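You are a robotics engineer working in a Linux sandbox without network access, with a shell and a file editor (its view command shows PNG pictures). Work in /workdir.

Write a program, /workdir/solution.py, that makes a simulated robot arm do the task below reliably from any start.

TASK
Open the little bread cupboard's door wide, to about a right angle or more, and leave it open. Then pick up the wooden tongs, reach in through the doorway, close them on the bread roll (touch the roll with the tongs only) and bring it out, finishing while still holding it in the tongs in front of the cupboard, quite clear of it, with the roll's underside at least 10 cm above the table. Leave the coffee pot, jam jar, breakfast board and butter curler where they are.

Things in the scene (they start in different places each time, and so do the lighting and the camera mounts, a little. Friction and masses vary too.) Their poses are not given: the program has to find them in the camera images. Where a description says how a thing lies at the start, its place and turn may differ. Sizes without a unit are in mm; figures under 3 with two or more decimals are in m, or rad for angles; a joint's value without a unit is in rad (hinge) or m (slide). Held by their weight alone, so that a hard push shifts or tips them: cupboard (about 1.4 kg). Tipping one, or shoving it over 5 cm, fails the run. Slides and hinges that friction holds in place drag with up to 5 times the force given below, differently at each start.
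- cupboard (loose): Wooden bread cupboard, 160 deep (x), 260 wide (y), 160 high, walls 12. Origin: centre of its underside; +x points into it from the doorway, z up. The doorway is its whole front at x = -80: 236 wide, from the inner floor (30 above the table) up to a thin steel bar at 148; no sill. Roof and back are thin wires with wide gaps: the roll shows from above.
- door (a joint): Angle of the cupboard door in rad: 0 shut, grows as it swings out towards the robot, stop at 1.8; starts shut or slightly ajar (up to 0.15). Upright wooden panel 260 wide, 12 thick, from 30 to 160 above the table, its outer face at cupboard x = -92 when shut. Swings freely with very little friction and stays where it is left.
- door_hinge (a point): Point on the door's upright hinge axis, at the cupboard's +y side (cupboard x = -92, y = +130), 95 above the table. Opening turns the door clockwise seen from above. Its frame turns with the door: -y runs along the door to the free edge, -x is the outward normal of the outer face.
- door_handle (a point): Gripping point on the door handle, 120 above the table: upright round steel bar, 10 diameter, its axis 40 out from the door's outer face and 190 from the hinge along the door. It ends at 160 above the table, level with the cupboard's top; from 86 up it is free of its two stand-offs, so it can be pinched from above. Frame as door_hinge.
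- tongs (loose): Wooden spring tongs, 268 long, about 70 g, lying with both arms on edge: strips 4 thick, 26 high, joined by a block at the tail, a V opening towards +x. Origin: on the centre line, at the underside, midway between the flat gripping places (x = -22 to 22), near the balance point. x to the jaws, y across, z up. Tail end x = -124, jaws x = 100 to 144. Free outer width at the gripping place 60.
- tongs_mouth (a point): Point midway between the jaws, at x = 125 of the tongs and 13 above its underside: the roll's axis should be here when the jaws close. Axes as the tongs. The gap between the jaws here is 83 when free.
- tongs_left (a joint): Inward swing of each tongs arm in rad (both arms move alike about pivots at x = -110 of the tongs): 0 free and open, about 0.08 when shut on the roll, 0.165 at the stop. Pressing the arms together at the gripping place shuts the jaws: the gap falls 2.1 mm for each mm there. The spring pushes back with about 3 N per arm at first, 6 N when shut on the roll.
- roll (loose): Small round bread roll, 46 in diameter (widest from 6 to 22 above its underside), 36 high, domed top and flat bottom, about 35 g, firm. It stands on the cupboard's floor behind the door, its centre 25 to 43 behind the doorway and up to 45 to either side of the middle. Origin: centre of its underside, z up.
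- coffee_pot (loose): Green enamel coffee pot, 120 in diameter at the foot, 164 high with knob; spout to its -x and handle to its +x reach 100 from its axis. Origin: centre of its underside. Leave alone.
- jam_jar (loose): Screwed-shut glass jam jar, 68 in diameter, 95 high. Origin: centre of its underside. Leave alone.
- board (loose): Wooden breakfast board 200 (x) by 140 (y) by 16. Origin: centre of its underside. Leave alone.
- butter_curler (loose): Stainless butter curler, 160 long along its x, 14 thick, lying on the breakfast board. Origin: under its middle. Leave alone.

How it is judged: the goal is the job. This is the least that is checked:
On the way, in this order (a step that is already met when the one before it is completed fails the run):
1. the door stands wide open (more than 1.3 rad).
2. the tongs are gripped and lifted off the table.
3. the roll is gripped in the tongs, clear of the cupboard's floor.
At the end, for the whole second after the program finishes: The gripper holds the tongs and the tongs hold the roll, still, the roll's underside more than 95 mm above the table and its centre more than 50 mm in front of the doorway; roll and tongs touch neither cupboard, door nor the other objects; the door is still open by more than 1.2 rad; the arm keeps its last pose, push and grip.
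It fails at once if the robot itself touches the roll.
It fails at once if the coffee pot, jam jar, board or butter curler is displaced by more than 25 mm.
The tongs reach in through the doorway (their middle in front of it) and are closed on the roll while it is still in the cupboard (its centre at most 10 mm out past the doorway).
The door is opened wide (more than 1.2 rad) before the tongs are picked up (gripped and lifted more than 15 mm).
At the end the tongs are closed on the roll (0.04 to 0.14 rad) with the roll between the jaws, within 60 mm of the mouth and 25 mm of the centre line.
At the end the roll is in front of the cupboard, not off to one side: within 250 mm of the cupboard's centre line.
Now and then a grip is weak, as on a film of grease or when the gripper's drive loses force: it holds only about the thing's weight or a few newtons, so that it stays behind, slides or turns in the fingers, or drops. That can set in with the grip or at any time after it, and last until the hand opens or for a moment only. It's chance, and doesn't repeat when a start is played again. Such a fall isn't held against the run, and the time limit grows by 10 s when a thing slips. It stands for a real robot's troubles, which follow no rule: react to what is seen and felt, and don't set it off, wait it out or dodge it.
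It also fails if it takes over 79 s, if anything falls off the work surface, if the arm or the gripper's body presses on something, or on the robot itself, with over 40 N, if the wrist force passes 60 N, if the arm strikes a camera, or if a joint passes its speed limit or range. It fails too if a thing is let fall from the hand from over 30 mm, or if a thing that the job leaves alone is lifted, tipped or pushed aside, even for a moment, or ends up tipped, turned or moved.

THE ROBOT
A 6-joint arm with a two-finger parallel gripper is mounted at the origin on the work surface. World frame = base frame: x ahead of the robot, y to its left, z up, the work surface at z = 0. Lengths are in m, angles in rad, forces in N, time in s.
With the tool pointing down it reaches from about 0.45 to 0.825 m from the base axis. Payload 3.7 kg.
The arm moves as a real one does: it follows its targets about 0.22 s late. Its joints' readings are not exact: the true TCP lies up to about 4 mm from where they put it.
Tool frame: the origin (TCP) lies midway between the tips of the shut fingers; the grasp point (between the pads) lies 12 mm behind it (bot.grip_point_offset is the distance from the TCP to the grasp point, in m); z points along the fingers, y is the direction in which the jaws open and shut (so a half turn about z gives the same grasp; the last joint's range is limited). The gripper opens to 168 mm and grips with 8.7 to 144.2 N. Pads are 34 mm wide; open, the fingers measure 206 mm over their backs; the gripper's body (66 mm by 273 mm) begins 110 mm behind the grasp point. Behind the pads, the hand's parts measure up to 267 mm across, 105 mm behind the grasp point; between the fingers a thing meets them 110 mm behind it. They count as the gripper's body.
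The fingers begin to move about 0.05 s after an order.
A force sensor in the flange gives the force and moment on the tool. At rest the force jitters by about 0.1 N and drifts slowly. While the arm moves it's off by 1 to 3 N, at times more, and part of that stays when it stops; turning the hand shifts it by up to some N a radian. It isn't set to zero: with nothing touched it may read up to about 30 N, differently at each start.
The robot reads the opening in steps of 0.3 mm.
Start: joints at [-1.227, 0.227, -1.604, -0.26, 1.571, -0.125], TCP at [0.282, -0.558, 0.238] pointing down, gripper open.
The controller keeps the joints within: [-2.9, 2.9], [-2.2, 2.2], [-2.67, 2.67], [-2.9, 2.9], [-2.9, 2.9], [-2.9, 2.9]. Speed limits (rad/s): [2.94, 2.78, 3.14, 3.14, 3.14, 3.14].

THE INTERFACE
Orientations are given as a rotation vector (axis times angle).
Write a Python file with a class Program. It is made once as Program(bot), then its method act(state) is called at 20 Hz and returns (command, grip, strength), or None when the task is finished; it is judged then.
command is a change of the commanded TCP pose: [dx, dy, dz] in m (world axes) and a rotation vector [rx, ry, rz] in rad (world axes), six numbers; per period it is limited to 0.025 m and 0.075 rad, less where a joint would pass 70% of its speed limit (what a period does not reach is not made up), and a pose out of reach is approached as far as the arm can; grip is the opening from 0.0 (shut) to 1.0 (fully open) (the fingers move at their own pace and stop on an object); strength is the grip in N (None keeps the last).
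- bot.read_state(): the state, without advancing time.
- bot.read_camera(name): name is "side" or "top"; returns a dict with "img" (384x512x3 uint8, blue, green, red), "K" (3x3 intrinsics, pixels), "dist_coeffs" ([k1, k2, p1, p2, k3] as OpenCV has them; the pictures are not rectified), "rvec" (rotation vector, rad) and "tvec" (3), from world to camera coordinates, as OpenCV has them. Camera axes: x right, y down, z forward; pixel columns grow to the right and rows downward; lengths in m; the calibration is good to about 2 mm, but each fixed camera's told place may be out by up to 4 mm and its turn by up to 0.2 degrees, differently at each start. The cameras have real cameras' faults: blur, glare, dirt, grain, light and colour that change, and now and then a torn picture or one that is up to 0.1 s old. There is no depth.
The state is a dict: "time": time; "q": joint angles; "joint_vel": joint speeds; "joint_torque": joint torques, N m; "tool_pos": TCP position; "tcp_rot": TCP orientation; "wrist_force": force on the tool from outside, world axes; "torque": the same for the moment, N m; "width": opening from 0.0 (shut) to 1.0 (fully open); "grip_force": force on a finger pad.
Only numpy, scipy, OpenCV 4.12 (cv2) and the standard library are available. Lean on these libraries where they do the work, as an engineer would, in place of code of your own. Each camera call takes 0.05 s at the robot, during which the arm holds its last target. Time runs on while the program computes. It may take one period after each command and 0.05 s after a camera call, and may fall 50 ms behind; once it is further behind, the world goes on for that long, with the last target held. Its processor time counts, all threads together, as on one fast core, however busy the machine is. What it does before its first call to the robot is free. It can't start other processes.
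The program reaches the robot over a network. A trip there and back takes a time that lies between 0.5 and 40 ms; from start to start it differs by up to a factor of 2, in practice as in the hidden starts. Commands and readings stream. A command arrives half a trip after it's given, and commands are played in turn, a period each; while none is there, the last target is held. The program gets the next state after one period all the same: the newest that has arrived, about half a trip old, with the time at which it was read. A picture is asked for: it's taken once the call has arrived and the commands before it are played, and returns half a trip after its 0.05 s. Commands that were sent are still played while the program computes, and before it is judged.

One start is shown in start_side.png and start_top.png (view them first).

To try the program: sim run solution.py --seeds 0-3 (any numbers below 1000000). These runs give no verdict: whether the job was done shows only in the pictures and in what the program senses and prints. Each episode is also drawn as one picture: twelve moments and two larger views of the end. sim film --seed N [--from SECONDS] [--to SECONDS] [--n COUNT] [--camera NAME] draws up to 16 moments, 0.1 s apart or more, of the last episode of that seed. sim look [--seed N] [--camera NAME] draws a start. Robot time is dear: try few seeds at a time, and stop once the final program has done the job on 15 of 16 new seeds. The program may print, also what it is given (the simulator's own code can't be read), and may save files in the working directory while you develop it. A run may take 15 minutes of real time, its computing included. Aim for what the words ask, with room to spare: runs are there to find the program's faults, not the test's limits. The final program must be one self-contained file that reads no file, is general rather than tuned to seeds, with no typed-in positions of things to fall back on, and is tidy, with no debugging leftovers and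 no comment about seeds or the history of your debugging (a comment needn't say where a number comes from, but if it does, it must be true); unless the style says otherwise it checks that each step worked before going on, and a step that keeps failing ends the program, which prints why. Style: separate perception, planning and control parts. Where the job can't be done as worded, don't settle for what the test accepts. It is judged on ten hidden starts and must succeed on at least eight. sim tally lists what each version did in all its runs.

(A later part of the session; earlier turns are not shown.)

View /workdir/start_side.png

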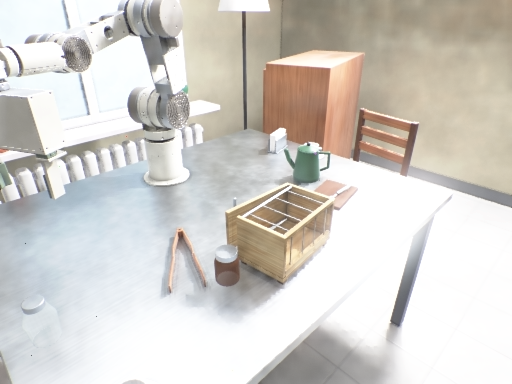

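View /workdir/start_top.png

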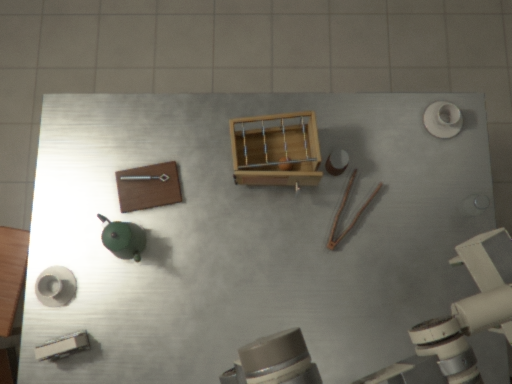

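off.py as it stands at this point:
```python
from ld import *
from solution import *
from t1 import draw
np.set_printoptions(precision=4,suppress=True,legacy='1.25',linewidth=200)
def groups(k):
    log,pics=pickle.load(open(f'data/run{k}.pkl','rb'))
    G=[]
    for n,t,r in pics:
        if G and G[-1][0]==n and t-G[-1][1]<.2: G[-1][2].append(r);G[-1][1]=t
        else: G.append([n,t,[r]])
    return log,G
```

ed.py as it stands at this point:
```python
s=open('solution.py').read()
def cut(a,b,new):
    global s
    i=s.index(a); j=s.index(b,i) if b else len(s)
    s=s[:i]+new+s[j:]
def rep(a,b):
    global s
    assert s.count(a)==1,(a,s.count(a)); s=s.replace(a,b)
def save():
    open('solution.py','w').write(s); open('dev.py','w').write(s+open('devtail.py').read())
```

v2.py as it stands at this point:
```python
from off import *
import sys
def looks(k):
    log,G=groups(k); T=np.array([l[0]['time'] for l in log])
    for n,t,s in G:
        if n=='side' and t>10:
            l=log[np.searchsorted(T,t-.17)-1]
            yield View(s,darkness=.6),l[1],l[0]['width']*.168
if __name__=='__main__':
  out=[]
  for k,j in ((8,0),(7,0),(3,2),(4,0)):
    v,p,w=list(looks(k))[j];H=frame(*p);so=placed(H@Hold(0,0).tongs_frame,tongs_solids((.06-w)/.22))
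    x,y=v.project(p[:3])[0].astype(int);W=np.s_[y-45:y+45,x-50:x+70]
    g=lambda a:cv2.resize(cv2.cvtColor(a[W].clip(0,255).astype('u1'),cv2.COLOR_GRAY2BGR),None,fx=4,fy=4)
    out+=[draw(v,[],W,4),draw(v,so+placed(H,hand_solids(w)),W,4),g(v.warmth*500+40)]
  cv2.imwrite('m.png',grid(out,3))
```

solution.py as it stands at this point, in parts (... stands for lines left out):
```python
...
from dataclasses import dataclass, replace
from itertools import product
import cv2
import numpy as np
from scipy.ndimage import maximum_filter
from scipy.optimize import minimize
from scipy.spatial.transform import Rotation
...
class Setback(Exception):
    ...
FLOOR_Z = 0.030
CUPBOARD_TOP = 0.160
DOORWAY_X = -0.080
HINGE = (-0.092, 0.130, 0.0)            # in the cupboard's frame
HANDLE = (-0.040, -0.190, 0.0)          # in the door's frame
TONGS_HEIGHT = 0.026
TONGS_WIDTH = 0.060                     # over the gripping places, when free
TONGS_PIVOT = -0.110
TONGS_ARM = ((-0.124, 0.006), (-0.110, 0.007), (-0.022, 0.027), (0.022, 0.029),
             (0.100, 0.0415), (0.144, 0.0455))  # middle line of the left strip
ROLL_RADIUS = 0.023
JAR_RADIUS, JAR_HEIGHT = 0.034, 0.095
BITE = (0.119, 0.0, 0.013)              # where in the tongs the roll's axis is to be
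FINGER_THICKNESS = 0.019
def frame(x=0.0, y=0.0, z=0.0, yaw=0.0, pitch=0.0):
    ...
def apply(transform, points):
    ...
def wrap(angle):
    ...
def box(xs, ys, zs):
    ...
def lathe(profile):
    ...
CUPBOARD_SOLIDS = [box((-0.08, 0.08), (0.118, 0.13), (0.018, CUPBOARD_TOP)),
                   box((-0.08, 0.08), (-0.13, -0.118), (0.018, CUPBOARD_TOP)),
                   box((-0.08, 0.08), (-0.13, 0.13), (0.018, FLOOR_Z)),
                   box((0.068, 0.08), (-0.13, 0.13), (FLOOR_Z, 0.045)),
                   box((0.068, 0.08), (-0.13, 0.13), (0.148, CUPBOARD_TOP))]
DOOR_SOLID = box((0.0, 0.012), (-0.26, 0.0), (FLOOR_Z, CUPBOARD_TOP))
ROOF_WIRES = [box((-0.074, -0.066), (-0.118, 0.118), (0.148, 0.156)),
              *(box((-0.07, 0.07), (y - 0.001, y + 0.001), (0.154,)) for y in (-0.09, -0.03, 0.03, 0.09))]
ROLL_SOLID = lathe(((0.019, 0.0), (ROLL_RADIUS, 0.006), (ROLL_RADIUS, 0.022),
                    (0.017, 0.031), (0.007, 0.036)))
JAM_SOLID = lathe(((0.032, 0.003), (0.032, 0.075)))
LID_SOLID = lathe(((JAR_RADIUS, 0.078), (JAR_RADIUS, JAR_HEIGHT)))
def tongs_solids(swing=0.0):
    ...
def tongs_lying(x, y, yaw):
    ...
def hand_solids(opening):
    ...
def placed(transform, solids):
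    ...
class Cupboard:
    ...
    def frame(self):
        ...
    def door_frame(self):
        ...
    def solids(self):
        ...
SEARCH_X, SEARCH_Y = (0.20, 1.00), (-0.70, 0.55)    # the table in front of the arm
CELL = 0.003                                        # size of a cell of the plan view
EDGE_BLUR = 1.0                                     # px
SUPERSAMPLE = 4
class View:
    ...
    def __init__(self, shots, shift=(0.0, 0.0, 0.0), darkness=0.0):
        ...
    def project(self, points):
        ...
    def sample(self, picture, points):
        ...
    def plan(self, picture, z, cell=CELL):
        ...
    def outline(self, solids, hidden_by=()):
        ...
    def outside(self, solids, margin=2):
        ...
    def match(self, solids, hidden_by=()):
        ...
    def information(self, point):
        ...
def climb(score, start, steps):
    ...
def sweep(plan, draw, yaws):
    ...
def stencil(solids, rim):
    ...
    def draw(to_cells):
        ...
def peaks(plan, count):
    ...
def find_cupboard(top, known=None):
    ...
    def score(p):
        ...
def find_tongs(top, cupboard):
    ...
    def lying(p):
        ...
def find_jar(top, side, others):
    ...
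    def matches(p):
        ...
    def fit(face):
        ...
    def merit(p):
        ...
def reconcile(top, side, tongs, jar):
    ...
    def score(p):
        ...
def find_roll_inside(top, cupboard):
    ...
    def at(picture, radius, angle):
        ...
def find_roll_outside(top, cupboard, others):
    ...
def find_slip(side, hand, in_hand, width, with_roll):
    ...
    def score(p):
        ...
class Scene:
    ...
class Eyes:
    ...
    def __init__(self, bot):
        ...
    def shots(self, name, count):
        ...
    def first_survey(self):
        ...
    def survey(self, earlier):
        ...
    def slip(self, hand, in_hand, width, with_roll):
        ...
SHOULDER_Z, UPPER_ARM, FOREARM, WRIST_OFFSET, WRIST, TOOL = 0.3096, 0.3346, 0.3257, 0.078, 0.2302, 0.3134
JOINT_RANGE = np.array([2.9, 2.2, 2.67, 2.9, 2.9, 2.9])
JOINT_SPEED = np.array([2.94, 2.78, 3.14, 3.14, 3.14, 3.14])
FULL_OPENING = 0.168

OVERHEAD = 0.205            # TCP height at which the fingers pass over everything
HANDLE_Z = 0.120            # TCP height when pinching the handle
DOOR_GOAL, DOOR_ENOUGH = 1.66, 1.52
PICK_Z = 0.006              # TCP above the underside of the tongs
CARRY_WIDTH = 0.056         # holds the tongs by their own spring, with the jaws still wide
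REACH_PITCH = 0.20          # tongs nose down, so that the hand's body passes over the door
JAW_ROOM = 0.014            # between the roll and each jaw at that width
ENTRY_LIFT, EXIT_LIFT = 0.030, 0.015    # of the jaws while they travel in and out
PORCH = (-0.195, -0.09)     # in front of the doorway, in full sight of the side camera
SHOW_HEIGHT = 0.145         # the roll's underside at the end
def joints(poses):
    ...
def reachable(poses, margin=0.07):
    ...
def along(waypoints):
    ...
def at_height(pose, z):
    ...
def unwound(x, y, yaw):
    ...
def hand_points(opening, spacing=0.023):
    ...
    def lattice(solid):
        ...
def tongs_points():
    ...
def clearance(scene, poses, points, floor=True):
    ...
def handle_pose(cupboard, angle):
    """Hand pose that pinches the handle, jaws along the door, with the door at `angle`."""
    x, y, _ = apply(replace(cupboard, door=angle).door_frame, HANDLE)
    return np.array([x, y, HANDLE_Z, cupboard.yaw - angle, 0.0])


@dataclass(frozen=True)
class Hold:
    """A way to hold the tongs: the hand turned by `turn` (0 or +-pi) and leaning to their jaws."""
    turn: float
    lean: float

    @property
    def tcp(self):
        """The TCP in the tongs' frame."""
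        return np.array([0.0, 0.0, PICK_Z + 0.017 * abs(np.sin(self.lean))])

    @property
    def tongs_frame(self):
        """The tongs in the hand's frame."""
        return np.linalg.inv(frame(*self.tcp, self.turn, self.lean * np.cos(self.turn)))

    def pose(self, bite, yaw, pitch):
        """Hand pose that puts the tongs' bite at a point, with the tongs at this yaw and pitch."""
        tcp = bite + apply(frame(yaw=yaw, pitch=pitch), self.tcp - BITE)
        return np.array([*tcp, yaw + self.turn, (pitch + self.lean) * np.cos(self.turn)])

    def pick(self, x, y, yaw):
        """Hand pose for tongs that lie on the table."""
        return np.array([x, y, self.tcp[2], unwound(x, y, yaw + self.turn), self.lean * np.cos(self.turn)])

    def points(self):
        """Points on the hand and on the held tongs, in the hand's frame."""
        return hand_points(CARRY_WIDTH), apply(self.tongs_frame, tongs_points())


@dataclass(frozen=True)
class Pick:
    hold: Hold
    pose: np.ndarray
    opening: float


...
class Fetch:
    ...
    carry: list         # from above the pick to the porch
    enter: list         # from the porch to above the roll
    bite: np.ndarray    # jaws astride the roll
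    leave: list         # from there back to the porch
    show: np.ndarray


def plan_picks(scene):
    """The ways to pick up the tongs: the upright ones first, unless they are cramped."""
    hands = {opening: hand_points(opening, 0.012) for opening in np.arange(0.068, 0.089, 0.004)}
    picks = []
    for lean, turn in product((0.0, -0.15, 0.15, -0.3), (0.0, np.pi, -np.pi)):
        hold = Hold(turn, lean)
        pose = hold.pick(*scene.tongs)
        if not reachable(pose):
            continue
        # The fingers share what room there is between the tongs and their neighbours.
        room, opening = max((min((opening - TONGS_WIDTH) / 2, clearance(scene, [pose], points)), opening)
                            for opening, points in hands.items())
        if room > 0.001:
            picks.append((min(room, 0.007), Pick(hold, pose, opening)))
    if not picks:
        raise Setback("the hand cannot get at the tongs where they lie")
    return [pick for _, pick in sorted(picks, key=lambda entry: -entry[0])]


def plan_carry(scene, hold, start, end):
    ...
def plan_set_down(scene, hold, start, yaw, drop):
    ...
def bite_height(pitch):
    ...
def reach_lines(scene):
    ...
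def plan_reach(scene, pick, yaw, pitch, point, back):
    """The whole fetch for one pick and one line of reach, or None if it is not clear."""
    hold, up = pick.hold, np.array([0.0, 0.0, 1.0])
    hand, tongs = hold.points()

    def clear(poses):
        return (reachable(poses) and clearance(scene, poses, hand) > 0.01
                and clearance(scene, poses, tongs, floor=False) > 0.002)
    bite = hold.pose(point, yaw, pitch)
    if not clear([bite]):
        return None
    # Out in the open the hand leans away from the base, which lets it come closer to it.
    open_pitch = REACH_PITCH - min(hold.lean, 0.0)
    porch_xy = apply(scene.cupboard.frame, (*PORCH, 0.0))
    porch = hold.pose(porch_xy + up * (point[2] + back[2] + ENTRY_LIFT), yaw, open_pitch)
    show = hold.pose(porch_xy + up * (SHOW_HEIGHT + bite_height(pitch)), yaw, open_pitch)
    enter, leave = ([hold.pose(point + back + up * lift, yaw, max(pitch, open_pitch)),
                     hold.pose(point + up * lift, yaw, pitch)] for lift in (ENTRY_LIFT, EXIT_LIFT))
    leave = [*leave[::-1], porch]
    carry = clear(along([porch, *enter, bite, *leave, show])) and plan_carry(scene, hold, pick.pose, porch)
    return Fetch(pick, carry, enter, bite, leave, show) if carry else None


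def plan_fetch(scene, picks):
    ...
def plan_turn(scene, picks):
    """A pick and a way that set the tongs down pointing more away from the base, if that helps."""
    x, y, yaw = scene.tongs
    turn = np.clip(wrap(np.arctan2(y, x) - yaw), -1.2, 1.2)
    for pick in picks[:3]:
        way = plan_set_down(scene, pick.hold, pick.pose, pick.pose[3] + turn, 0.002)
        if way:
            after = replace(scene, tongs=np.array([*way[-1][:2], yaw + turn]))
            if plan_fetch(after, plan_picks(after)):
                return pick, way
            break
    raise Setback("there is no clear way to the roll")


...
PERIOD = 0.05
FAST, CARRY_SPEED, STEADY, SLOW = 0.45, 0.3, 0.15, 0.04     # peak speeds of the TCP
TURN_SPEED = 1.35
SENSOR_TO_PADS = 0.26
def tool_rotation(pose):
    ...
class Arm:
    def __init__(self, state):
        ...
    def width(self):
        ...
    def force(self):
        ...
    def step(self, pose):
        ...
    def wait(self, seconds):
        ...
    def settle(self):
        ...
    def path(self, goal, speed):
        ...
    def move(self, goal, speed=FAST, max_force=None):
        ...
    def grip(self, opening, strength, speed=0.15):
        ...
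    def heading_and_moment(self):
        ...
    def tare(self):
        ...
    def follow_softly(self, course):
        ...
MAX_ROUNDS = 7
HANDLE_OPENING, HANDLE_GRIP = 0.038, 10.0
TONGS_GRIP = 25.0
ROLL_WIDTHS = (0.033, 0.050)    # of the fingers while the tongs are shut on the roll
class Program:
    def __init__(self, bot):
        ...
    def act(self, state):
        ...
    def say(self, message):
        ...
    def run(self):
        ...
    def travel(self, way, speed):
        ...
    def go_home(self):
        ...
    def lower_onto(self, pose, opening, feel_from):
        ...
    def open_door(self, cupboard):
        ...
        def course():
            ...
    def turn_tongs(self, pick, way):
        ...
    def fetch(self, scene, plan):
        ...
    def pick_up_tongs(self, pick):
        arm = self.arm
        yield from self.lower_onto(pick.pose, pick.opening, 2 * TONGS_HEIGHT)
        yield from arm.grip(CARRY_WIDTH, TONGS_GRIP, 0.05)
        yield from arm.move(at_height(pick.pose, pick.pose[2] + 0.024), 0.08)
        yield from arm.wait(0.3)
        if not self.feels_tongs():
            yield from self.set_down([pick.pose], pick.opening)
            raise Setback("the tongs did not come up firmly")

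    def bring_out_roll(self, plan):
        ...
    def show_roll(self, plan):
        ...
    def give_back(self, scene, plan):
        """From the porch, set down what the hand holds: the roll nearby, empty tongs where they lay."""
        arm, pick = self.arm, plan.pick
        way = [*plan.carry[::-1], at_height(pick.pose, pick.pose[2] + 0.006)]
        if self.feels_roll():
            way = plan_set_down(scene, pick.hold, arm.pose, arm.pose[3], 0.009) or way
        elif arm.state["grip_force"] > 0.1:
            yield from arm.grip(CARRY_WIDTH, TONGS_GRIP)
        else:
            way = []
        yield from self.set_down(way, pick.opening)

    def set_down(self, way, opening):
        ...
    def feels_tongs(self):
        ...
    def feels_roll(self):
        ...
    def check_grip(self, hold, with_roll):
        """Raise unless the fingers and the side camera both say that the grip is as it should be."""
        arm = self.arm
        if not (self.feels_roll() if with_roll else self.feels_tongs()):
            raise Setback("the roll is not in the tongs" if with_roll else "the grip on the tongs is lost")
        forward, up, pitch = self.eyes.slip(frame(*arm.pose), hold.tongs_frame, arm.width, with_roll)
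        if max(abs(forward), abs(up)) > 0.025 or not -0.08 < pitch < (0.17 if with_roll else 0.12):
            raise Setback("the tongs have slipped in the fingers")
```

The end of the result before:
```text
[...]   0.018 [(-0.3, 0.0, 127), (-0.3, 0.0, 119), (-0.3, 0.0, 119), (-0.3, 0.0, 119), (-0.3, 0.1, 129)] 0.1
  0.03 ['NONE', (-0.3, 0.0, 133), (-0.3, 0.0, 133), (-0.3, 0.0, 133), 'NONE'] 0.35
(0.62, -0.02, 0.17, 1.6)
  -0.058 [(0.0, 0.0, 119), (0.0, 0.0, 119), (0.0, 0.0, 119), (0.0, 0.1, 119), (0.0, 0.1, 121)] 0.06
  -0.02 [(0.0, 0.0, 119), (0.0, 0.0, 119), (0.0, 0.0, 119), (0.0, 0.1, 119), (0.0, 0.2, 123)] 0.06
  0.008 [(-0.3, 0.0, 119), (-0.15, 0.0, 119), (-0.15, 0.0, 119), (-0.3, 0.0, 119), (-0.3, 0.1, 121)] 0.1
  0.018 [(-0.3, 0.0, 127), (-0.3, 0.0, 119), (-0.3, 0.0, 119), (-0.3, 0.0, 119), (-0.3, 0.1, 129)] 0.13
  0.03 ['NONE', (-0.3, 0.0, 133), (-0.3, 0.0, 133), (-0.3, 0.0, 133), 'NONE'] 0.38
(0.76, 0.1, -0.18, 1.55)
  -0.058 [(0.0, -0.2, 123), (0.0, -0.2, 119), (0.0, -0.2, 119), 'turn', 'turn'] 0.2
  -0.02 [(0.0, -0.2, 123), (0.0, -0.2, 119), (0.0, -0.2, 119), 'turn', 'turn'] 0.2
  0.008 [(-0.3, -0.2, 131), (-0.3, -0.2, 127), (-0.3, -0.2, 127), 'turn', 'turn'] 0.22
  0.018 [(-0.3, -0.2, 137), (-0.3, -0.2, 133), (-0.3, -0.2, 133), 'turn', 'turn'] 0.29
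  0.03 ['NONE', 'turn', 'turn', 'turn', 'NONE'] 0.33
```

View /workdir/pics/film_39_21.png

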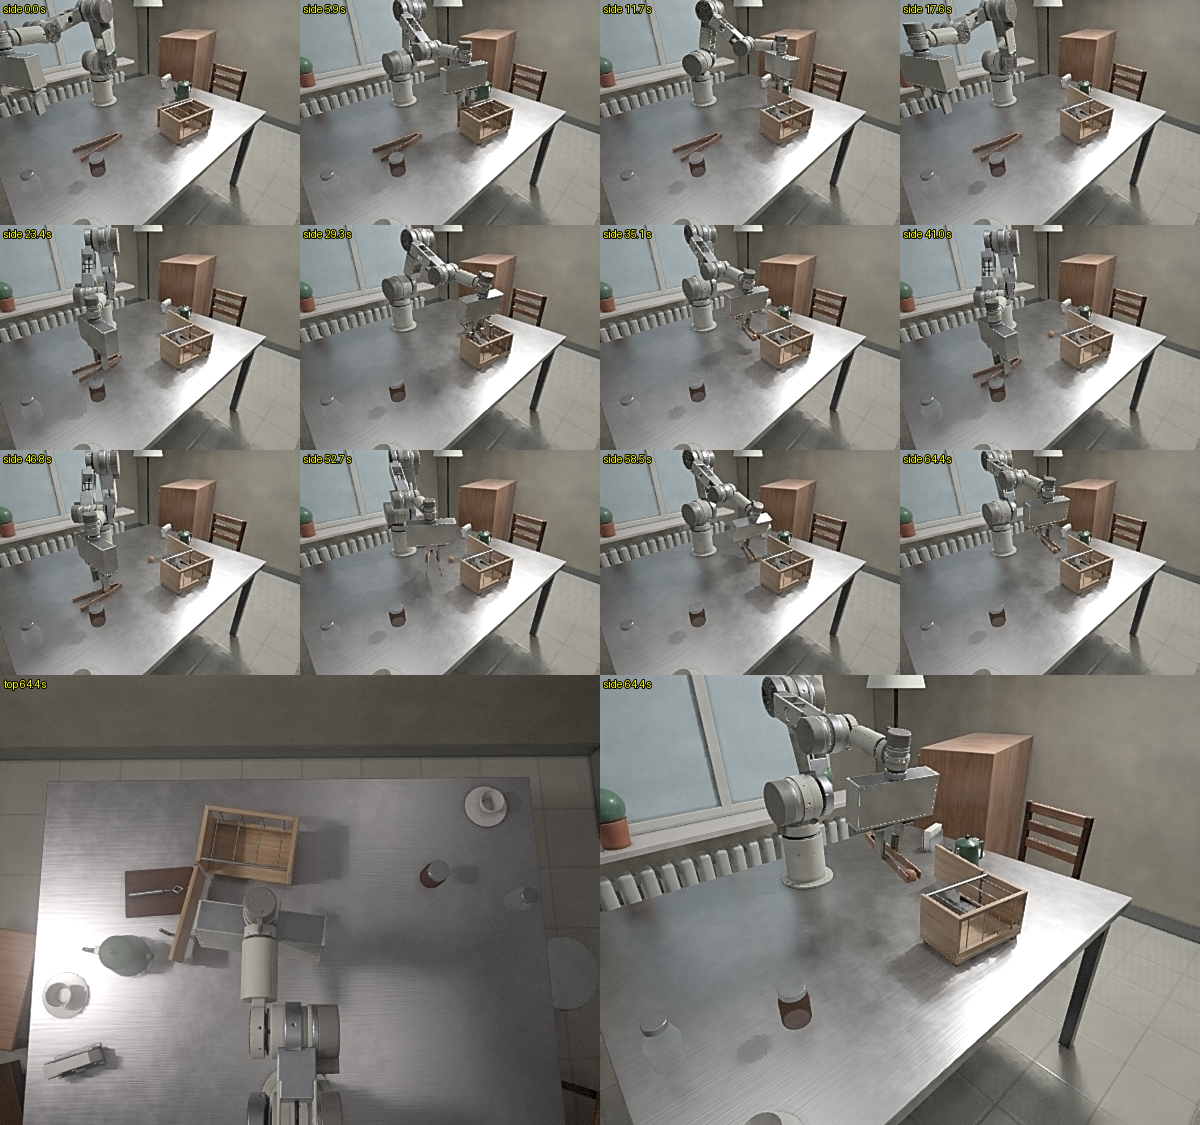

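```bash
cd /workdir; python3 - <<'E'
from off import *
out=[]
for k in (0,1,2,3,4,5,7,8,9,10,11,12,15,16,17,18,19,20,21,22,23,24):
    log,G=groups(k); v=View([g for g in G if g[0]=='top'][1][2]); c=find_cupboard(v)
    x,y=np.meshgrid(np.arange(.1,-.5,-.002),np.arange(.55,.02,-.002),indexing='ij')
    P=apply(c.frame,np.dstack([x,y,x*0+.08]));I=v.sample(v.image,P)
    I=(255*(I/np.percentile(I,95)).clip(0,1)**.7).astype('u1')
    cv2.ellipse(I,(210,96),(130,130),0,0,103,(0,0,255),1);cv2.line(I,(210,96),(int(210+130*np.cos(1.8)),int(96+130*np.sin(1.8))),(0,0,255))
    cv2.putText(I,f'{k} {c.door:.2f}',(3,15),0,.5,(255,0,0));out.append(I)
cv2.imwrite('m.png',grid(out,6))
E
```

View /workdir/m.png

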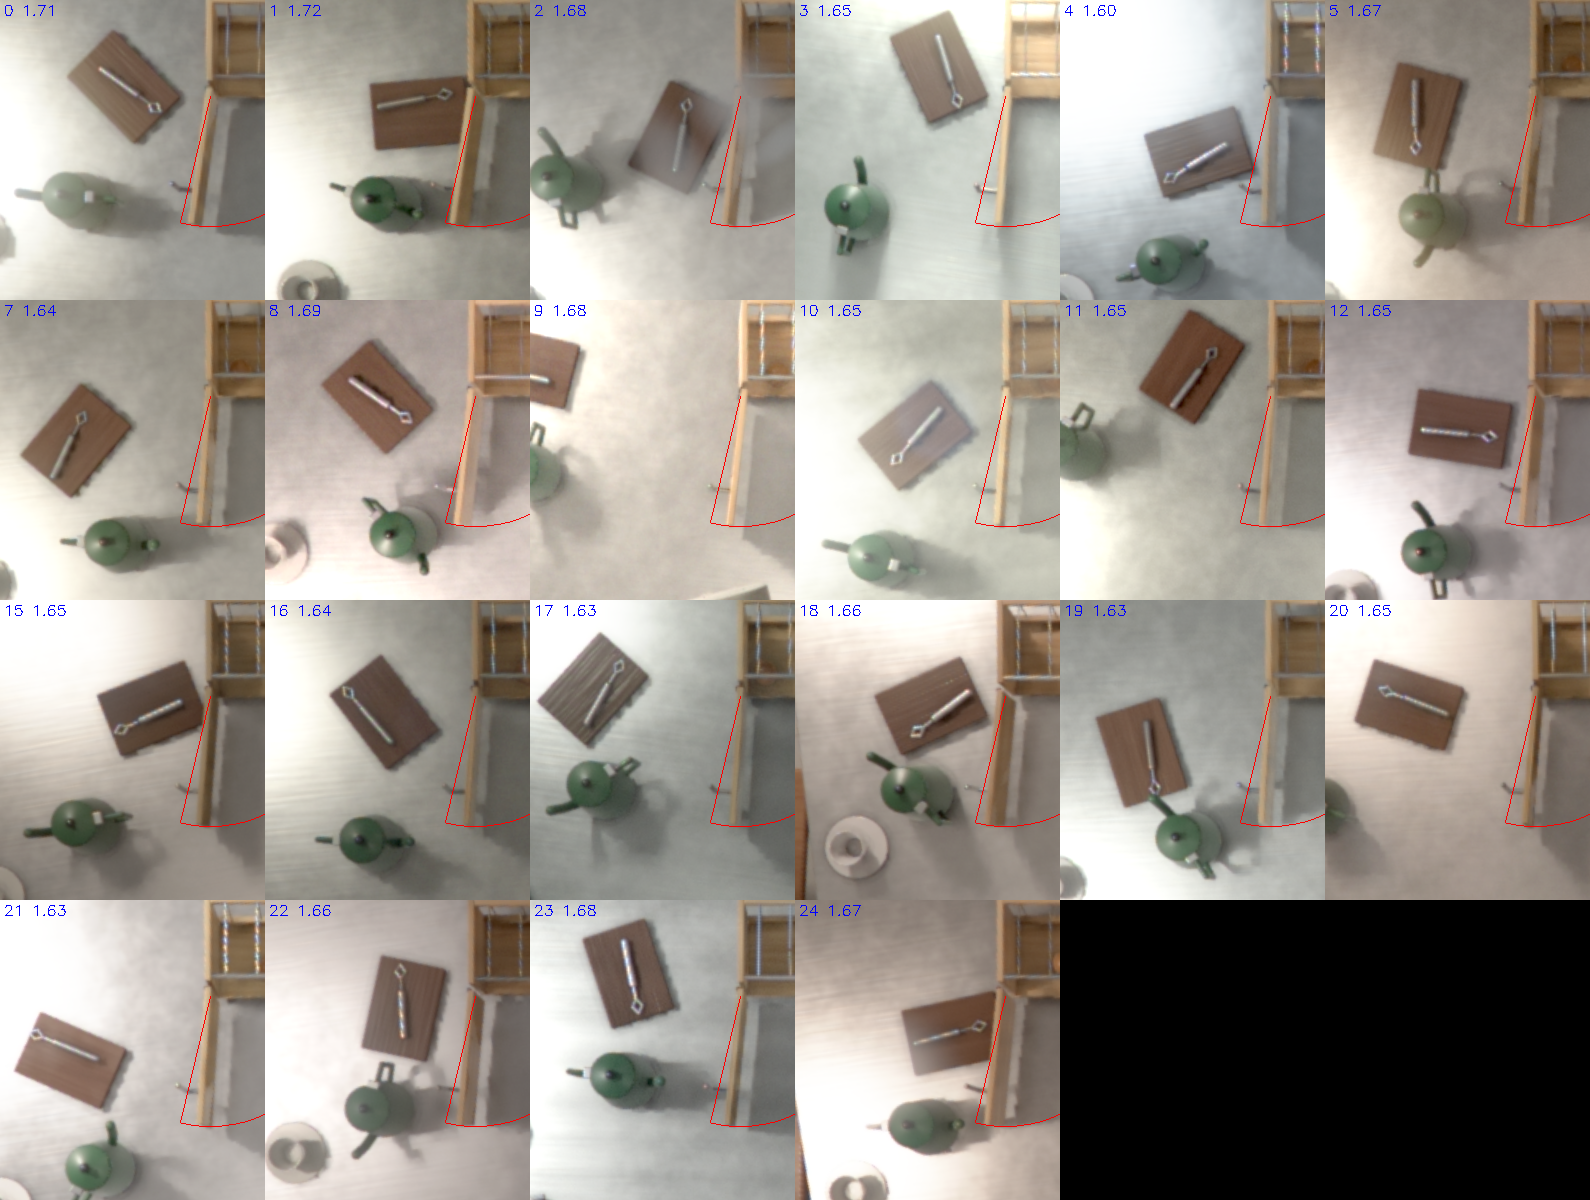

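```bash
cd /workdir; python3 - <<'E'
from ed import *
rep('= 1.66, 1.52','= 1.63, 1.52');save()
E
mk(){ (cat dev.py; echo "LEG,DELAY,WIDTH=$2"; cat fault.py) > f$1.py; }
mk B 3,1.6,.056; mk C 4,0,0; mk D 2,5.6,.075
sim run fB.py --seeds 19; sim run fC.py --seeds 20; sim run fD.py --seeds 22
```

```text
seed 19: ran (68.68 s, 2.05 s of it while the program computed)
  peaks (forces smoothed over 0.04 s; joint_speed as a share of its limit): {'wrist_N': 6.56, 'joint_speed': 0.51}
  printed:
        first_survey cup [ 0.6261  0.0736 -0.1532  0.0532] tongs [ 0.5308 -0.2835  1.2971] jar [ 0.598 -0.39 ] roll None
        survey cup [ 0.6259  0.0738 -0.1514  1.6255] tongs [ 0.5308 -0.2835  1.2947] jar [ 0.598 -0.39 ] roll [ 0.007 -0.035  0.03 ]
        plan_fetch Hold(turn=0.0, lean=-0.15) open 0.088 h 0.125 n 4 bite [ 0.5114  0.0559  0.071  -0.1514  0.05  ] q6 [-1.9916  0.1046]
        slip [ 0.0015 -0.0031 -0.0079] w 0.0561
     42.8 s: setback: the roll is not in the tongs
        survey cup [ 0.6258  0.0733 -0.1522  1.6265] tongs [ 0.5315 -0.2826  1.2962] jar [ 0.598 -0.39 ] roll [-0.1308 -0.0339  0.    ]
        plan_fetch Hold(turn=0.0, lean=0.0) open 0.088 h 0.125 n 4 bite [ 0.3747  0.0775  0.0385 -0.1522  0.2   ] q6 [-1.9148  0.1269]
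        slip [ 0.0006 -0.0022  0.0186] w 0.0561
        slip [-0.0049 -0.002   0.0206] w 0.0420
        slip [-0.0049 -0.0039  0.0167] w 0.0420
     67.4 s: done: the roll is held in the tongs in front of the open cupboard
    saved 25
seed 19 drawn, picture: /workdir/pics/film_40_19.png
1 run
seed 20: ran (65.78 s, 2.28 s of it while the program computed)
  peaks (forces smoothed over 0.04 s; joint_speed as a share of its limit): {'wrist_N': 6.66, 'joint_speed': 0.52}
  printed:
        first_survey cup [0.673  0.0064 0.0135 0.1333] tongs [ 0.4785 -0.311   1.3228] jar [ 0.6298 -0.3614] roll None
        survey cup [0.6718 0.0058 0.0161 1.6392] tongs [ 0.4785 -0.3109  1.3214] jar [ 0.6298 -0.3614] roll [ 0.016 -0.017  0.03 ]
        plan_fetch Hold(turn=0.0, lean=-0.3) open 0.088 h 0.06 n 3 bite [ 0.5711 -0.0128  0.0734  0.0161 -0.1   ] q6 [-2.1931 -0.1848]
        slip [-0.003  -0.0136  0.0161] w 0.0561
        slip [-0.0032 -0.0118  0.0513] w 0.0426
        slip [-0.0045 -0.0143  0.0285] w 0.0426
     41.5 s: setback: injected slip verdict
        survey cup [0.6719 0.0056 0.0169 1.6418] tongs [ 0.4702 -0.2131  0.0145] jar [ 0.6298 -0.3614] roll [-0.0904 -0.213   0.    ]
        plan_fetch Hold(turn=0.0, lean=0.0) open 0.088 h 0.06 n 4 bite [ 0.4671 -0.2109  0.0385  0.0169  0.2   ] q6 [-0.5917 -0.523 ]
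        slip [-0.014  -0.0111  0.0367] w 0.0561
        slip [-0.0135 -0.0116  0.0498] w 0.0420
        slip [-0.0135 -0.0139  0.0264] w 0.0420
     64.5 s: done: the roll is held in the tongs in front of the open cupboard
    saved 26
seed 20 drawn, picture: /workdir/pics/film_41_20.png
1 run
seed 22: stopped at 79.00 s: out of time (79.0 s, 3.21 s of it while the program computed)
  peaks (forces smoothed over 0.04 s; joint_speed as a share of its limit): {'wrist_N': 14.95, 'joint_speed': 0.52}
  printed:
        first_survey cup [0.6239 0.0317 0.0527 0.1176] tongs [ 0.5122 -0.267  -0.6038] jar [ 0.6831 -0.2452] roll None
        survey cup [0.6239 0.0307 0.0567 1.6195] tongs [ 0.513  -0.2675 -0.6033] jar [ 0.6831 -0.2452] roll [-0.011 -0.061  0.03 ]
        plan_fetch Hold(turn=0.0, lean=0.0) open 0.088 h 0.06 n 3 bite [ 0.4985 -0.0375  0.0685  0.0567  0.2   ] q6 [-0.0126 -0.2516]
        slip [-0.0085 -0.0028  0.0396] w 0.0561
     32.8 s: setback: the roll is not in the tongs
        survey cup [0.6235 0.0309 0.0564 1.6182] tongs [ 0.4861 -0.0458  0.055 ] jar [ 0.6831 -0.2452] roll [-0.011 -0.06   0.03 ]
        plan_fetch Hold(turn=0.0, lean=0.0) open 0.088 h 0.225 n 3 bite [ 0.4981 -0.0363  0.0685  0.0564  0.2   ] q6 [-0.3095 -0.2495]
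        slip [-0.0034  0.0134  0.5068] w 0.0561
     53.5 s: setback: the tongs have slipped in the fingers
        survey cup [0.632  0.0322 0.091  1.617 ] tongs [ 0.4416 -0.0499  0.0849] jar [ 0.6831 -0.2452] roll [-0.012 -0.061  0.03 ]
        plan_fetch Hold(turn=0.0, lean=0.0) open 0.088 h 0.225 n 3 bite [ 0.5081 -0.0403  0.0685  0.091   0.2   ] q6 [-0.3739 -0.2833]
        slip [0.0071 0.019  0.7313] w 0.0561
     73.5 s: setback: the tongs have slipped in the fingers
        survey cup [0.6472 0.0367 0.1118 1.6153] tongs [ 0.4377 -0.0513  0.0777] jar [ 0.6831 -0.2452] roll [-0.011 -0.061  0.03 ]
        plan_fetch Hold(turn=0.0, lean=0.0) open 0.088 h 0.225 n 3 bite [ 0.5257 -0.0383  0.0685  0.1118  0.2   ] q6 [-0.3723 -0.2924]
    saved 27
seed 22 drawn, picture: /workdir/pics/film_42_22.png
1 run
```

View /workdir/pics/film_42_22.png

```bash
cd /workdir; python3 - <<'E'
from v2 import *
out=[]
for v,p,w in list(looks(26))[:3]:
    H=frame(*p);so=placed(H@Hold(0,-.3).tongs_frame,tongs_solids((.06-w)/.22))
    x,y=v.project(p[:3])[0].astype(int);W=np.s_[y-35:y+55,x-40:x+70]
    out+=[draw(v,so+placed(H,hand_solids(w)[1:]),W,5)]
log,G=groups(27)
for g in [g for g in G if g[0]=='top'][2:5]:
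    v=View(g[2]);out.append(draw(v,[],np.s_[160:250,205:315],5))
cv2.imwrite('m.png',grid(out,3))
E
```

View /workdir/m.png

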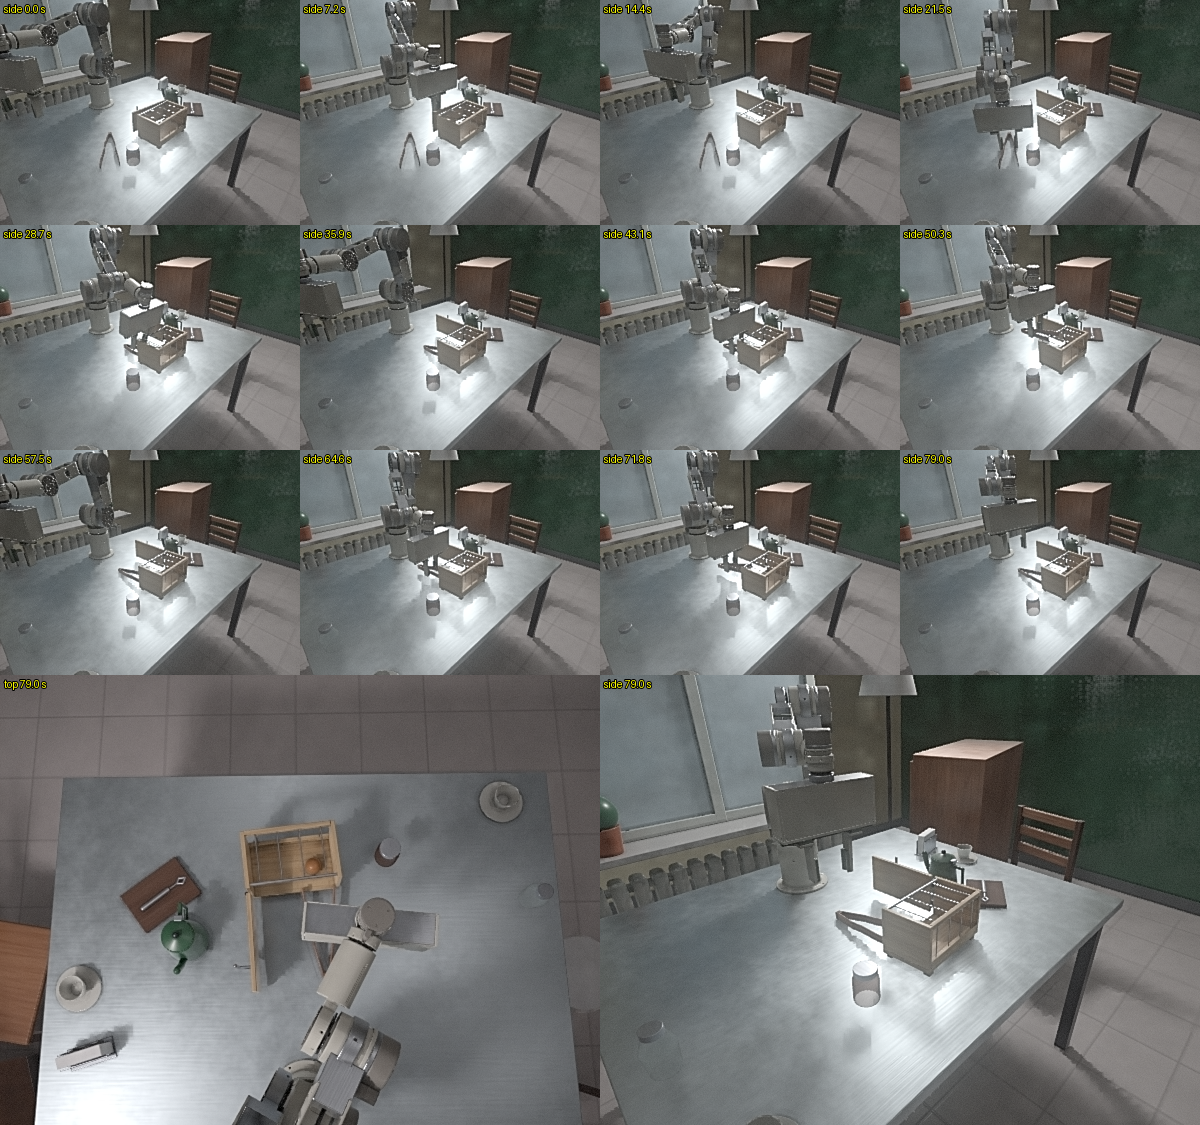

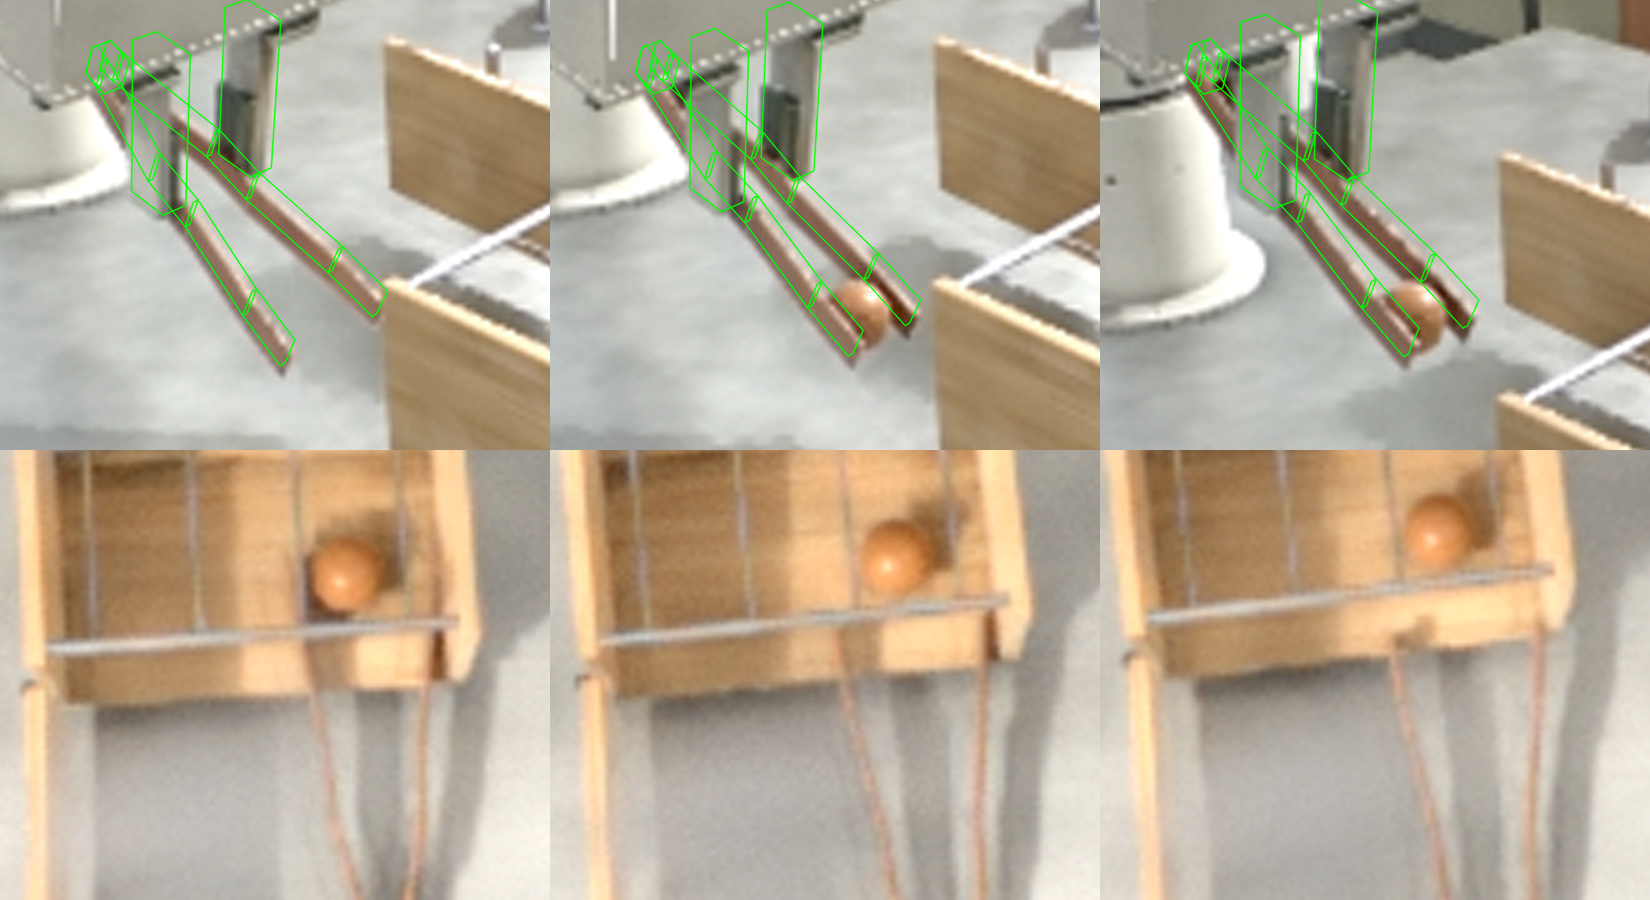

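```bash
cd /workdir; python3 - <<'E'
from ed import *
rep('''    def pick(self, x, y, yaw):
        """Hand pose for tongs that lie on the table."""
        return np.array([x, y, self.tcp[2], unwound(x, y, yaw + self.turn), self.lean * np.cos(self.turn)])
''','''    def pick(self, x, y, yaw, pitch=0.0):
        """Hand pose for tongs that lie with their tail on the table."""
        bite = apply(frame(x, y, TONGS_ARM[0][0] * np.sin(pitch), yaw, pitch), BITE)
        return self.pose(bite, unwound(x, y, yaw + self.turn) - self.turn, pitch)
''')
rep('''    pose: np.ndarray
    opening: float
''','''    pose: np.ndarray
    opening: float
    lifted: np.ndarray  # the tongs just free of what they lay on
''')
rep('''def plan_picks(scene):
    """The ways to pick up the tongs: the upright ones first, unless they are cramped."""
''','''def overhang(scene):
    """How far the tongs reach in over the cupboard's floor, as they do if dropped in the doorway."""
    relative = np.linalg.inv(scene.cupboard.frame) @ tongs_lying(*scene.tongs)
    x, y = TONGS_ARM[-1]
    tips = apply(relative, [(x, y, 0.0), (x, -y, 0.0)])
    inside = tips[(np.abs(tips[:, 1]) < 0.12) & (np.abs(tips[:, 0]) < -DOORWAY_X)]
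    return (inside[:, 0].max() - DOORWAY_X) / max(relative[0, 0], 0.5) if len(inside) else 0.0


def plan_picks(scene):
    """The ways to pick up the tongs: the upright ones first, unless they are cramped."""
    inside = overhang(scene)
    pitch = -np.arcsin(FLOOR_Z / max(TONGS_ARM[-1][0] - TONGS_ARM[0][0] - inside, 0.12)) if inside else 0.0
''')
rep('''        pose = hold.pick(*scene.tongs)
        if not reachable(pose):
''','''        pose = hold.pick(*scene.tongs, pitch)
        lifted = at_height(pose, pose[2] + 0.024)
        if inside:
            bite = apply(tongs_lying(*scene.tongs), (BITE[0] - inside - 0.04, 0.0, FLOOR_Z + 0.045))
            lifted = hold.pose(bite, pose[3] - turn, REACH_PITCH)
        if not reachable(along([pose, lifted])):
''')
rep('Pick(hold, pose, opening)','Pick(hold, pose, opening, lifted)')
rep('plan_carry(scene, hold, pick.pose, porch)','plan_carry(scene, hold, pick.lifted, porch)')
rep('plan_set_down(scene, pick.hold, pick.pose, pick.pose[3] + turn','plan_set_down(scene, pick.hold, pick.lifted, pick.pose[3] + turn')
rep('arm.move(at_height(pick.pose, pick.pose[2] + 0.024), 0.08)','arm.move(pick.lifted, 0.08)')
rep('way = [*plan.carry[::-1], at_height','way = [*plan.carry[::-1], pick.lifted, at_height')
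rep('''            raise Setback("the roll is not in the tongs" if with_roll else "the grip on the tongs is lost")''','''            holds_tongs = with_roll and arm.state["grip_force"] > 1.5
            raise Setback("the roll is not in the tongs" if holds_tongs else "the grip on the tongs is lost")''')
save()
E
mk(){ (cat dev.py; echo "LEG,DELAY,WIDTH=$2"; cat fault.py) > f$1.py; }
mk D 2,5.6,.075; sim run fD.py --seeds 22; sim run dev.py --seeds 23-30
```

```text
seed 22: ran (56.24 s, 2.04 s of it while the program computed)
  peaks (forces smoothed over 0.04 s; joint_speed as a share of its limit): {'wrist_N': 5.91, 'joint_speed': 0.52}
  printed:
        first_survey cup [0.6239 0.0317 0.0527 0.1176] tongs [ 0.5122 -0.267  -0.6038] jar [ 0.6831 -0.2452] roll None
        survey cup [0.6236 0.0307 0.0577 1.6209] tongs [ 0.5131 -0.2673 -0.604 ] jar [ 0.6831 -0.2452] roll [-0.011 -0.061  0.03 ]
        plan_fetch Hold(turn=0.0, lean=0.0) open 0.088 h 0.06 n 3 bite [ 0.4983 -0.0376  0.0685  0.0577  0.2   ] q6 [-0.0115 -0.2528]
        slip [-0.0052 -0.0033  0.0293] w 0.0561
     32.7 s: setback: the grip on the tongs is lost
        survey cup [0.6235 0.031  0.0582 1.6205] tongs [ 0.4837 -0.0464  0.0545] jar [ 0.6831 -0.2452] roll [-0.011 -0.06   0.03 ]
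        plan_fetch Hold(turn=0.0, lean=0.0) open 0.088 h 0.0917811843197236 n 3 bite [ 0.4982 -0.0364  0.0685  0.0582  0.2   ] q6 [-0.3437 -0.2512]
        slip [ 0.0001 -0.0033  0.0078] w 0.0561
        slip [-0.0016 -0.0033  0.0294] w 0.0426
        slip [-0.0027 -0.005   0.0116] w 0.0426
     54.9 s: done: the roll is held in the tongs in front of the open cupboard
    saved 28
seed 22 drawn, picture: /workdir/pics/film_43_22.png
1 run
seed 23: ran (36.81 s, 1.53 s of it while the program computed)
  peaks (forces smoothed over 0.04 s; joint_speed as a share of its limit): {'wrist_N': 4.84, 'joint_speed': 0.52}
  printed:
        first_survey cup [ 0.6872 -0.0289 -0.1377  0.0873] tongs [ 0.4356 -0.2265  1.0378] jar [ 0.5892 -0.249 ] roll None
        survey cup [ 0.6862 -0.03   -0.1449  1.5977] tongs [ 0.4371 -0.224   1.0412] jar [ 0.5892 -0.249 ] roll [-0.039 -0.027  0.03 ]
        plan_fetch Hold(turn=0.0, lean=0.0) open 0.088 h 0.06 n 3 bite [ 0.527  -0.0341  0.0685 -0.1449  0.2   ] q6 [-1.6743 -0.0595]
        slip [-0.0076 -0.0098  0.0237] w 0.0561
        slip [-0.0091 -0.0088  0.0176] w 0.0423
        slip [-0.0111 -0.0103  0.0133] w 0.0423
     35.5 s: done: the roll is held in the tongs in front of the open cupboard
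    saved 30
seed 24: ran (36.99 s, 1.57 s of it while the program computed)
  peaks (forces smoothed over 0.04 s; joint_speed as a share of its limit): {'wrist_N': 6.32, 'joint_speed': 0.48}
  printed:
        first_survey cup [ 0.7055 -0.0421 -0.0021  0.0531] tongs [ 0.4107 -0.2188 -1.8378] jar [ 0.6099 -0.2405] roll None
        survey cup [ 0.7046 -0.0418  0.0038  1.6382] tongs [ 0.4105 -0.2197 -1.8378] jar [ 0.6099 -0.2405] roll [-0.014 -0.017  0.03 ]
        plan_fetch Hold(turn=0.0, lean=0.0) open 0.088 h 0.06 n 3 bite [ 0.5726 -0.0593  0.0685  0.0038  0.2   ] q6 [ 1.1782 -0.215 ]
        slip [-0.0106 -0.0031  0.0444] w 0.0561
        slip [-0.0089 -0.0025  0.051 ] w 0.0420
        slip [-0.0093 -0.0056  0.0426] w 0.0420
     35.7 s: done: the roll is held in the tongs in front of the open cupboard
    saved 31
seed 25: ran (35.81 s, 1.48 s of it while the program computed)
  peaks (forces smoothed over 0.04 s; joint_speed as a share of its limit): {'wrist_N': 6.29, 'joint_speed': 0.52}
  printed:
        first_survey cup [ 0.6454 -0.119  -0.0444  0.0348] tongs [ 0.5088 -0.4211 -2.086 ] jar [ 0.6752 -0.3301] roll None
        survey cup [ 0.6456 -0.118  -0.0368  1.6242] tongs [ 0.5087 -0.4211 -2.0856] jar [ 0.6752 -0.3301] roll [-0.056 -0.027  0.03 ]
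        plan_fetch Hold(turn=0.0, lean=0.0) open 0.088 h 0.06 n 3 bite [ 0.4707 -0.1385  0.0685 -0.0368  0.2   ] q6 [ 1.2757 -0.3569]
        slip [-0.0049  0.0028  0.0175] w 0.0561
        slip [0.0014 0.0037 0.0389] w 0.0420
        slip [-0.0058  0.0005  0.0605] w 0.0420
     34.5 s: done: the roll is held in the tongs in front of the open cupboard
    saved 29
seed 26: stopped at 79.00 s: out of time (79.0 s, 3.42 s of it while the program computed)
  peaks (forces smoothed over 0.04 s; joint_speed as a share of its limit): {'wrist_N': 6.26, 'joint_speed': 0.52}
  printed:
        first_survey cup [ 0.6783 -0.0301  0.0782  0.0903] tongs [ 0.4921 -0.2798  1.5157] jar [ 0.6428 -0.3837] roll None
        survey cup [ 0.6777 -0.0299  0.0741  1.6182] tongs [ 0.4918 -0.2795  1.5171] jar [ 0.6428 -0.3837] roll [0.018 0.048 0.03 ]
        plan_fetch Hold(turn=0.0, lean=-0.3) open 0.088 h 0.06 n 3 bite [ 0.5754  0.0106  0.0734  0.0741 -0.1   ] q6 [-2.3199 -0.2017]
        slip [ 0.0007 -0.015  -0.5221] w 0.0561
     30.1 s: setback: the tongs have slipped in the fingers
        survey cup [ 0.678  -0.03    0.0743  1.6151] tongs [ 0.4873 -0.2778  1.5187] jar [ 0.6428 -0.3837] roll [0.018 0.047 0.03 ]
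        plan_fetch Hold(turn=0.0, lean=-0.3) open 0.088 h 0.06 n 3 bite [ 0.5757  0.0095  0.0734  0.0743 -0.1   ] q6 [-2.3247 -0.2038]
        slip [ 0.0089 -0.0137 -1.0126] w 0.0561
     48.6 s: setback: the tongs have slipped in the fingers
        survey cup [ 0.6777 -0.0302  0.0746  1.6159] tongs [ 0.4827 -0.2777  1.5224] jar [ 0.6428 -0.3837] roll [0.018 0.048 0.03 ]
        plan_fetch Hold(turn=0.0, lean=-0.3) open 0.088 h 0.06 n 3 bite [ 0.5754  0.0103  0.0734  0.0746 -0.1   ] q6 [-2.3333 -0.2028]
        slip [-0.0013 -0.0125 -0.3553] w 0.0561
     67.0 s: setback: the tongs have slipped in the fingers
        survey cup [ 0.6778 -0.0301  0.0759  1.6172] tongs [ 0.4782 -0.2763  1.5241] jar [ 0.6428 -0.3837] roll [0.018 0.047 0.03 ]
        plan_fetch Hold(turn=0.0, lean=-0.3) open 0.088 h 0.06 n 3 bite [ 0.5755  0.0093  0.0734  0.0759 -0.1   ] q6 [-2.3385 -0.206 ]
    saved 32
seed 27: ran (36.81 s, 1.49 s of it while the program computed)
  peaks (forces smoothed over 0.04 s; joint_speed as a share of its limit): {'wrist_N': 5.64, 'joint_speed': 0.51}
  printed:
        first_survey cup [ 0.6438  0.0124 -0.0611  0.1334] tongs [ 0.4351 -0.2523 -1.2889] jar [ 0.6464 -0.2951] roll None
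        survey cup [ 0.6433  0.0115 -0.0541  1.6574] tongs [ 0.4351 -0.2522 -1.2894] jar [ 0.6464 -0.2951] roll [-0.006 -0.012  0.03 ]
        plan_fetch Hold(turn=0.0, lean=0.0) open 0.088 h 0.06 n 3 bite [ 0.5188  0.0062  0.0685 -0.0541  0.2   ] q6 [ 0.6083 -0.0741]
        slip [-0.0051 -0.0103  0.0054] w 0.0561
        slip [-0.0083 -0.0058  0.0366] w 0.0417
        slip [-0.0091 -0.0104  0.0143] w 0.0417
     35.5 s: done: the roll is held in the tongs in front of the open cupboard
    saved 35
seed 28: ran (36.08 s, 1.5 s of it while the program computed)
  peaks (forces smoothed over 0.04 s; joint_speed as a share of its limit): {'wrist_N': 5.77, 'joint_speed': 0.46}
  printed:
        first_survey cup [ 0.7334  0.0215 -0.1638  0.138 ] tongs [ 0.4796 -0.2409 -1.4367] jar [ 0.6857 -0.1986] roll None
        survey cup [ 0.7331  0.0218 -0.1596  1.6307] tongs [ 0.4796 -0.2409 -1.4371] jar [ 0.6857 -0.1986] roll [-0.054 -0.015  0.03 ]
        plan_fetch Hold(turn=0.0, lean=0.0) open 0.088 h 0.06 n 3 bite [ 0.5609  0.0344  0.0685 -0.1596  0.2   ] q6 [0.8258 0.0719]
        slip [-0.0025 -0.0066  0.0267] w 0.0561
        slip [-0.0019 -0.0039  0.0218] w 0.0423
        slip [-0.002  -0.0057  0.0309] w 0.0423
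     34.8 s: done: the roll is held in the tongs in front of the open cupboard
    saved 34
seed 29: ran (35.49 s, 1.46 s of it while the program computed)
  peaks (forces smoothed over 0.04 s; joint_speed as a share of its limit): {'wrist_N': 6.51, 'joint_speed': 0.45}
  printed:
        first_survey cup [ 0.7114 -0.0621 -0.0865  0.0131] tongs [ 0.4285 -0.2086 -1.3167] jar [ 0.6308 -0.2813] roll None
        survey cup [ 0.7107 -0.0617 -0.0809  1.6397] tongs [ 0.4286 -0.2085 -1.318 ] jar [ 0.6308 -0.2813] roll [-0.054 -0.042  0.03 ]
        plan_fetch Hold(turn=0.0, lean=0.0) open 0.088 h 0.06 n 3 bite [ 0.5359 -0.0896  0.0685 -0.0809  0.2   ] q6 [ 0.7009 -0.2014]
        slip [-0.0055 -0.0039  0.0195] w 0.0561
        slip [ 0.0003 -0.003   0.0185] w 0.0420
        slip [-0.0032 -0.0049  0.0303] w 0.0420
     34.2 s: done: the roll is held in the tongs in front of the open cupboard
    saved 33
seed 30: ran (38.2 s, 1.52 s of it while the program computed)
  peaks (forces smoothed over 0.04 s; joint_speed as a share of its limit): {'wrist_N': 6.61, 'joint_speed': 0.47}
  printed:
        first_survey cup [ 0.7269 -0.0062  0.0333  0.0176] tongs [ 0.5376 -0.2255  1.3362] jar [ 0.6363 -0.3077] roll None
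        survey cup [ 0.7259 -0.0067  0.0352  1.6178] tongs [ 0.5373 -0.2262  1.3378] jar [ 0.6363 -0.3077] roll [-0.016  0.041  0.03 ]
        plan_fetch Hold(turn=0.0, lean=0.0) open 0.088 h 0.06 n 3 bite [0.5906 0.0296 0.0685 0.0352 0.2   ] q6 [-1.8705 -0.1041]
        slip [-0.0058 -0.003   0.0208] w 0.0561
        slip [-0.0041 -0.0013  0.0306] w 0.0423
        slip [-0.0033 -0.0034  0.0336] w 0.0423
     36.9 s: done: the roll is held in the tongs in front of the open cupboard
    saved 36
seed 23 drawn, picture: /workdir/pics/film_51_23.png
seed 24 drawn, picture: /workdir/pics/film_51_24.png
seed 25 drawn, picture: /workdir/pics/film_51_25.png
seed 26 drawn, picture: /workdir/pics/film_51_26.png
seed 27 drawn, picture: /workdir/pics/film_51_27.png
seed 28 drawn, picture: /workdir/pics/film_51_28.png
seed 29 drawn, picture: /workdir/pics/film_51_29.png
seed 30 drawn, picture: /workdir/pics/film_51_30.png
8 run
```

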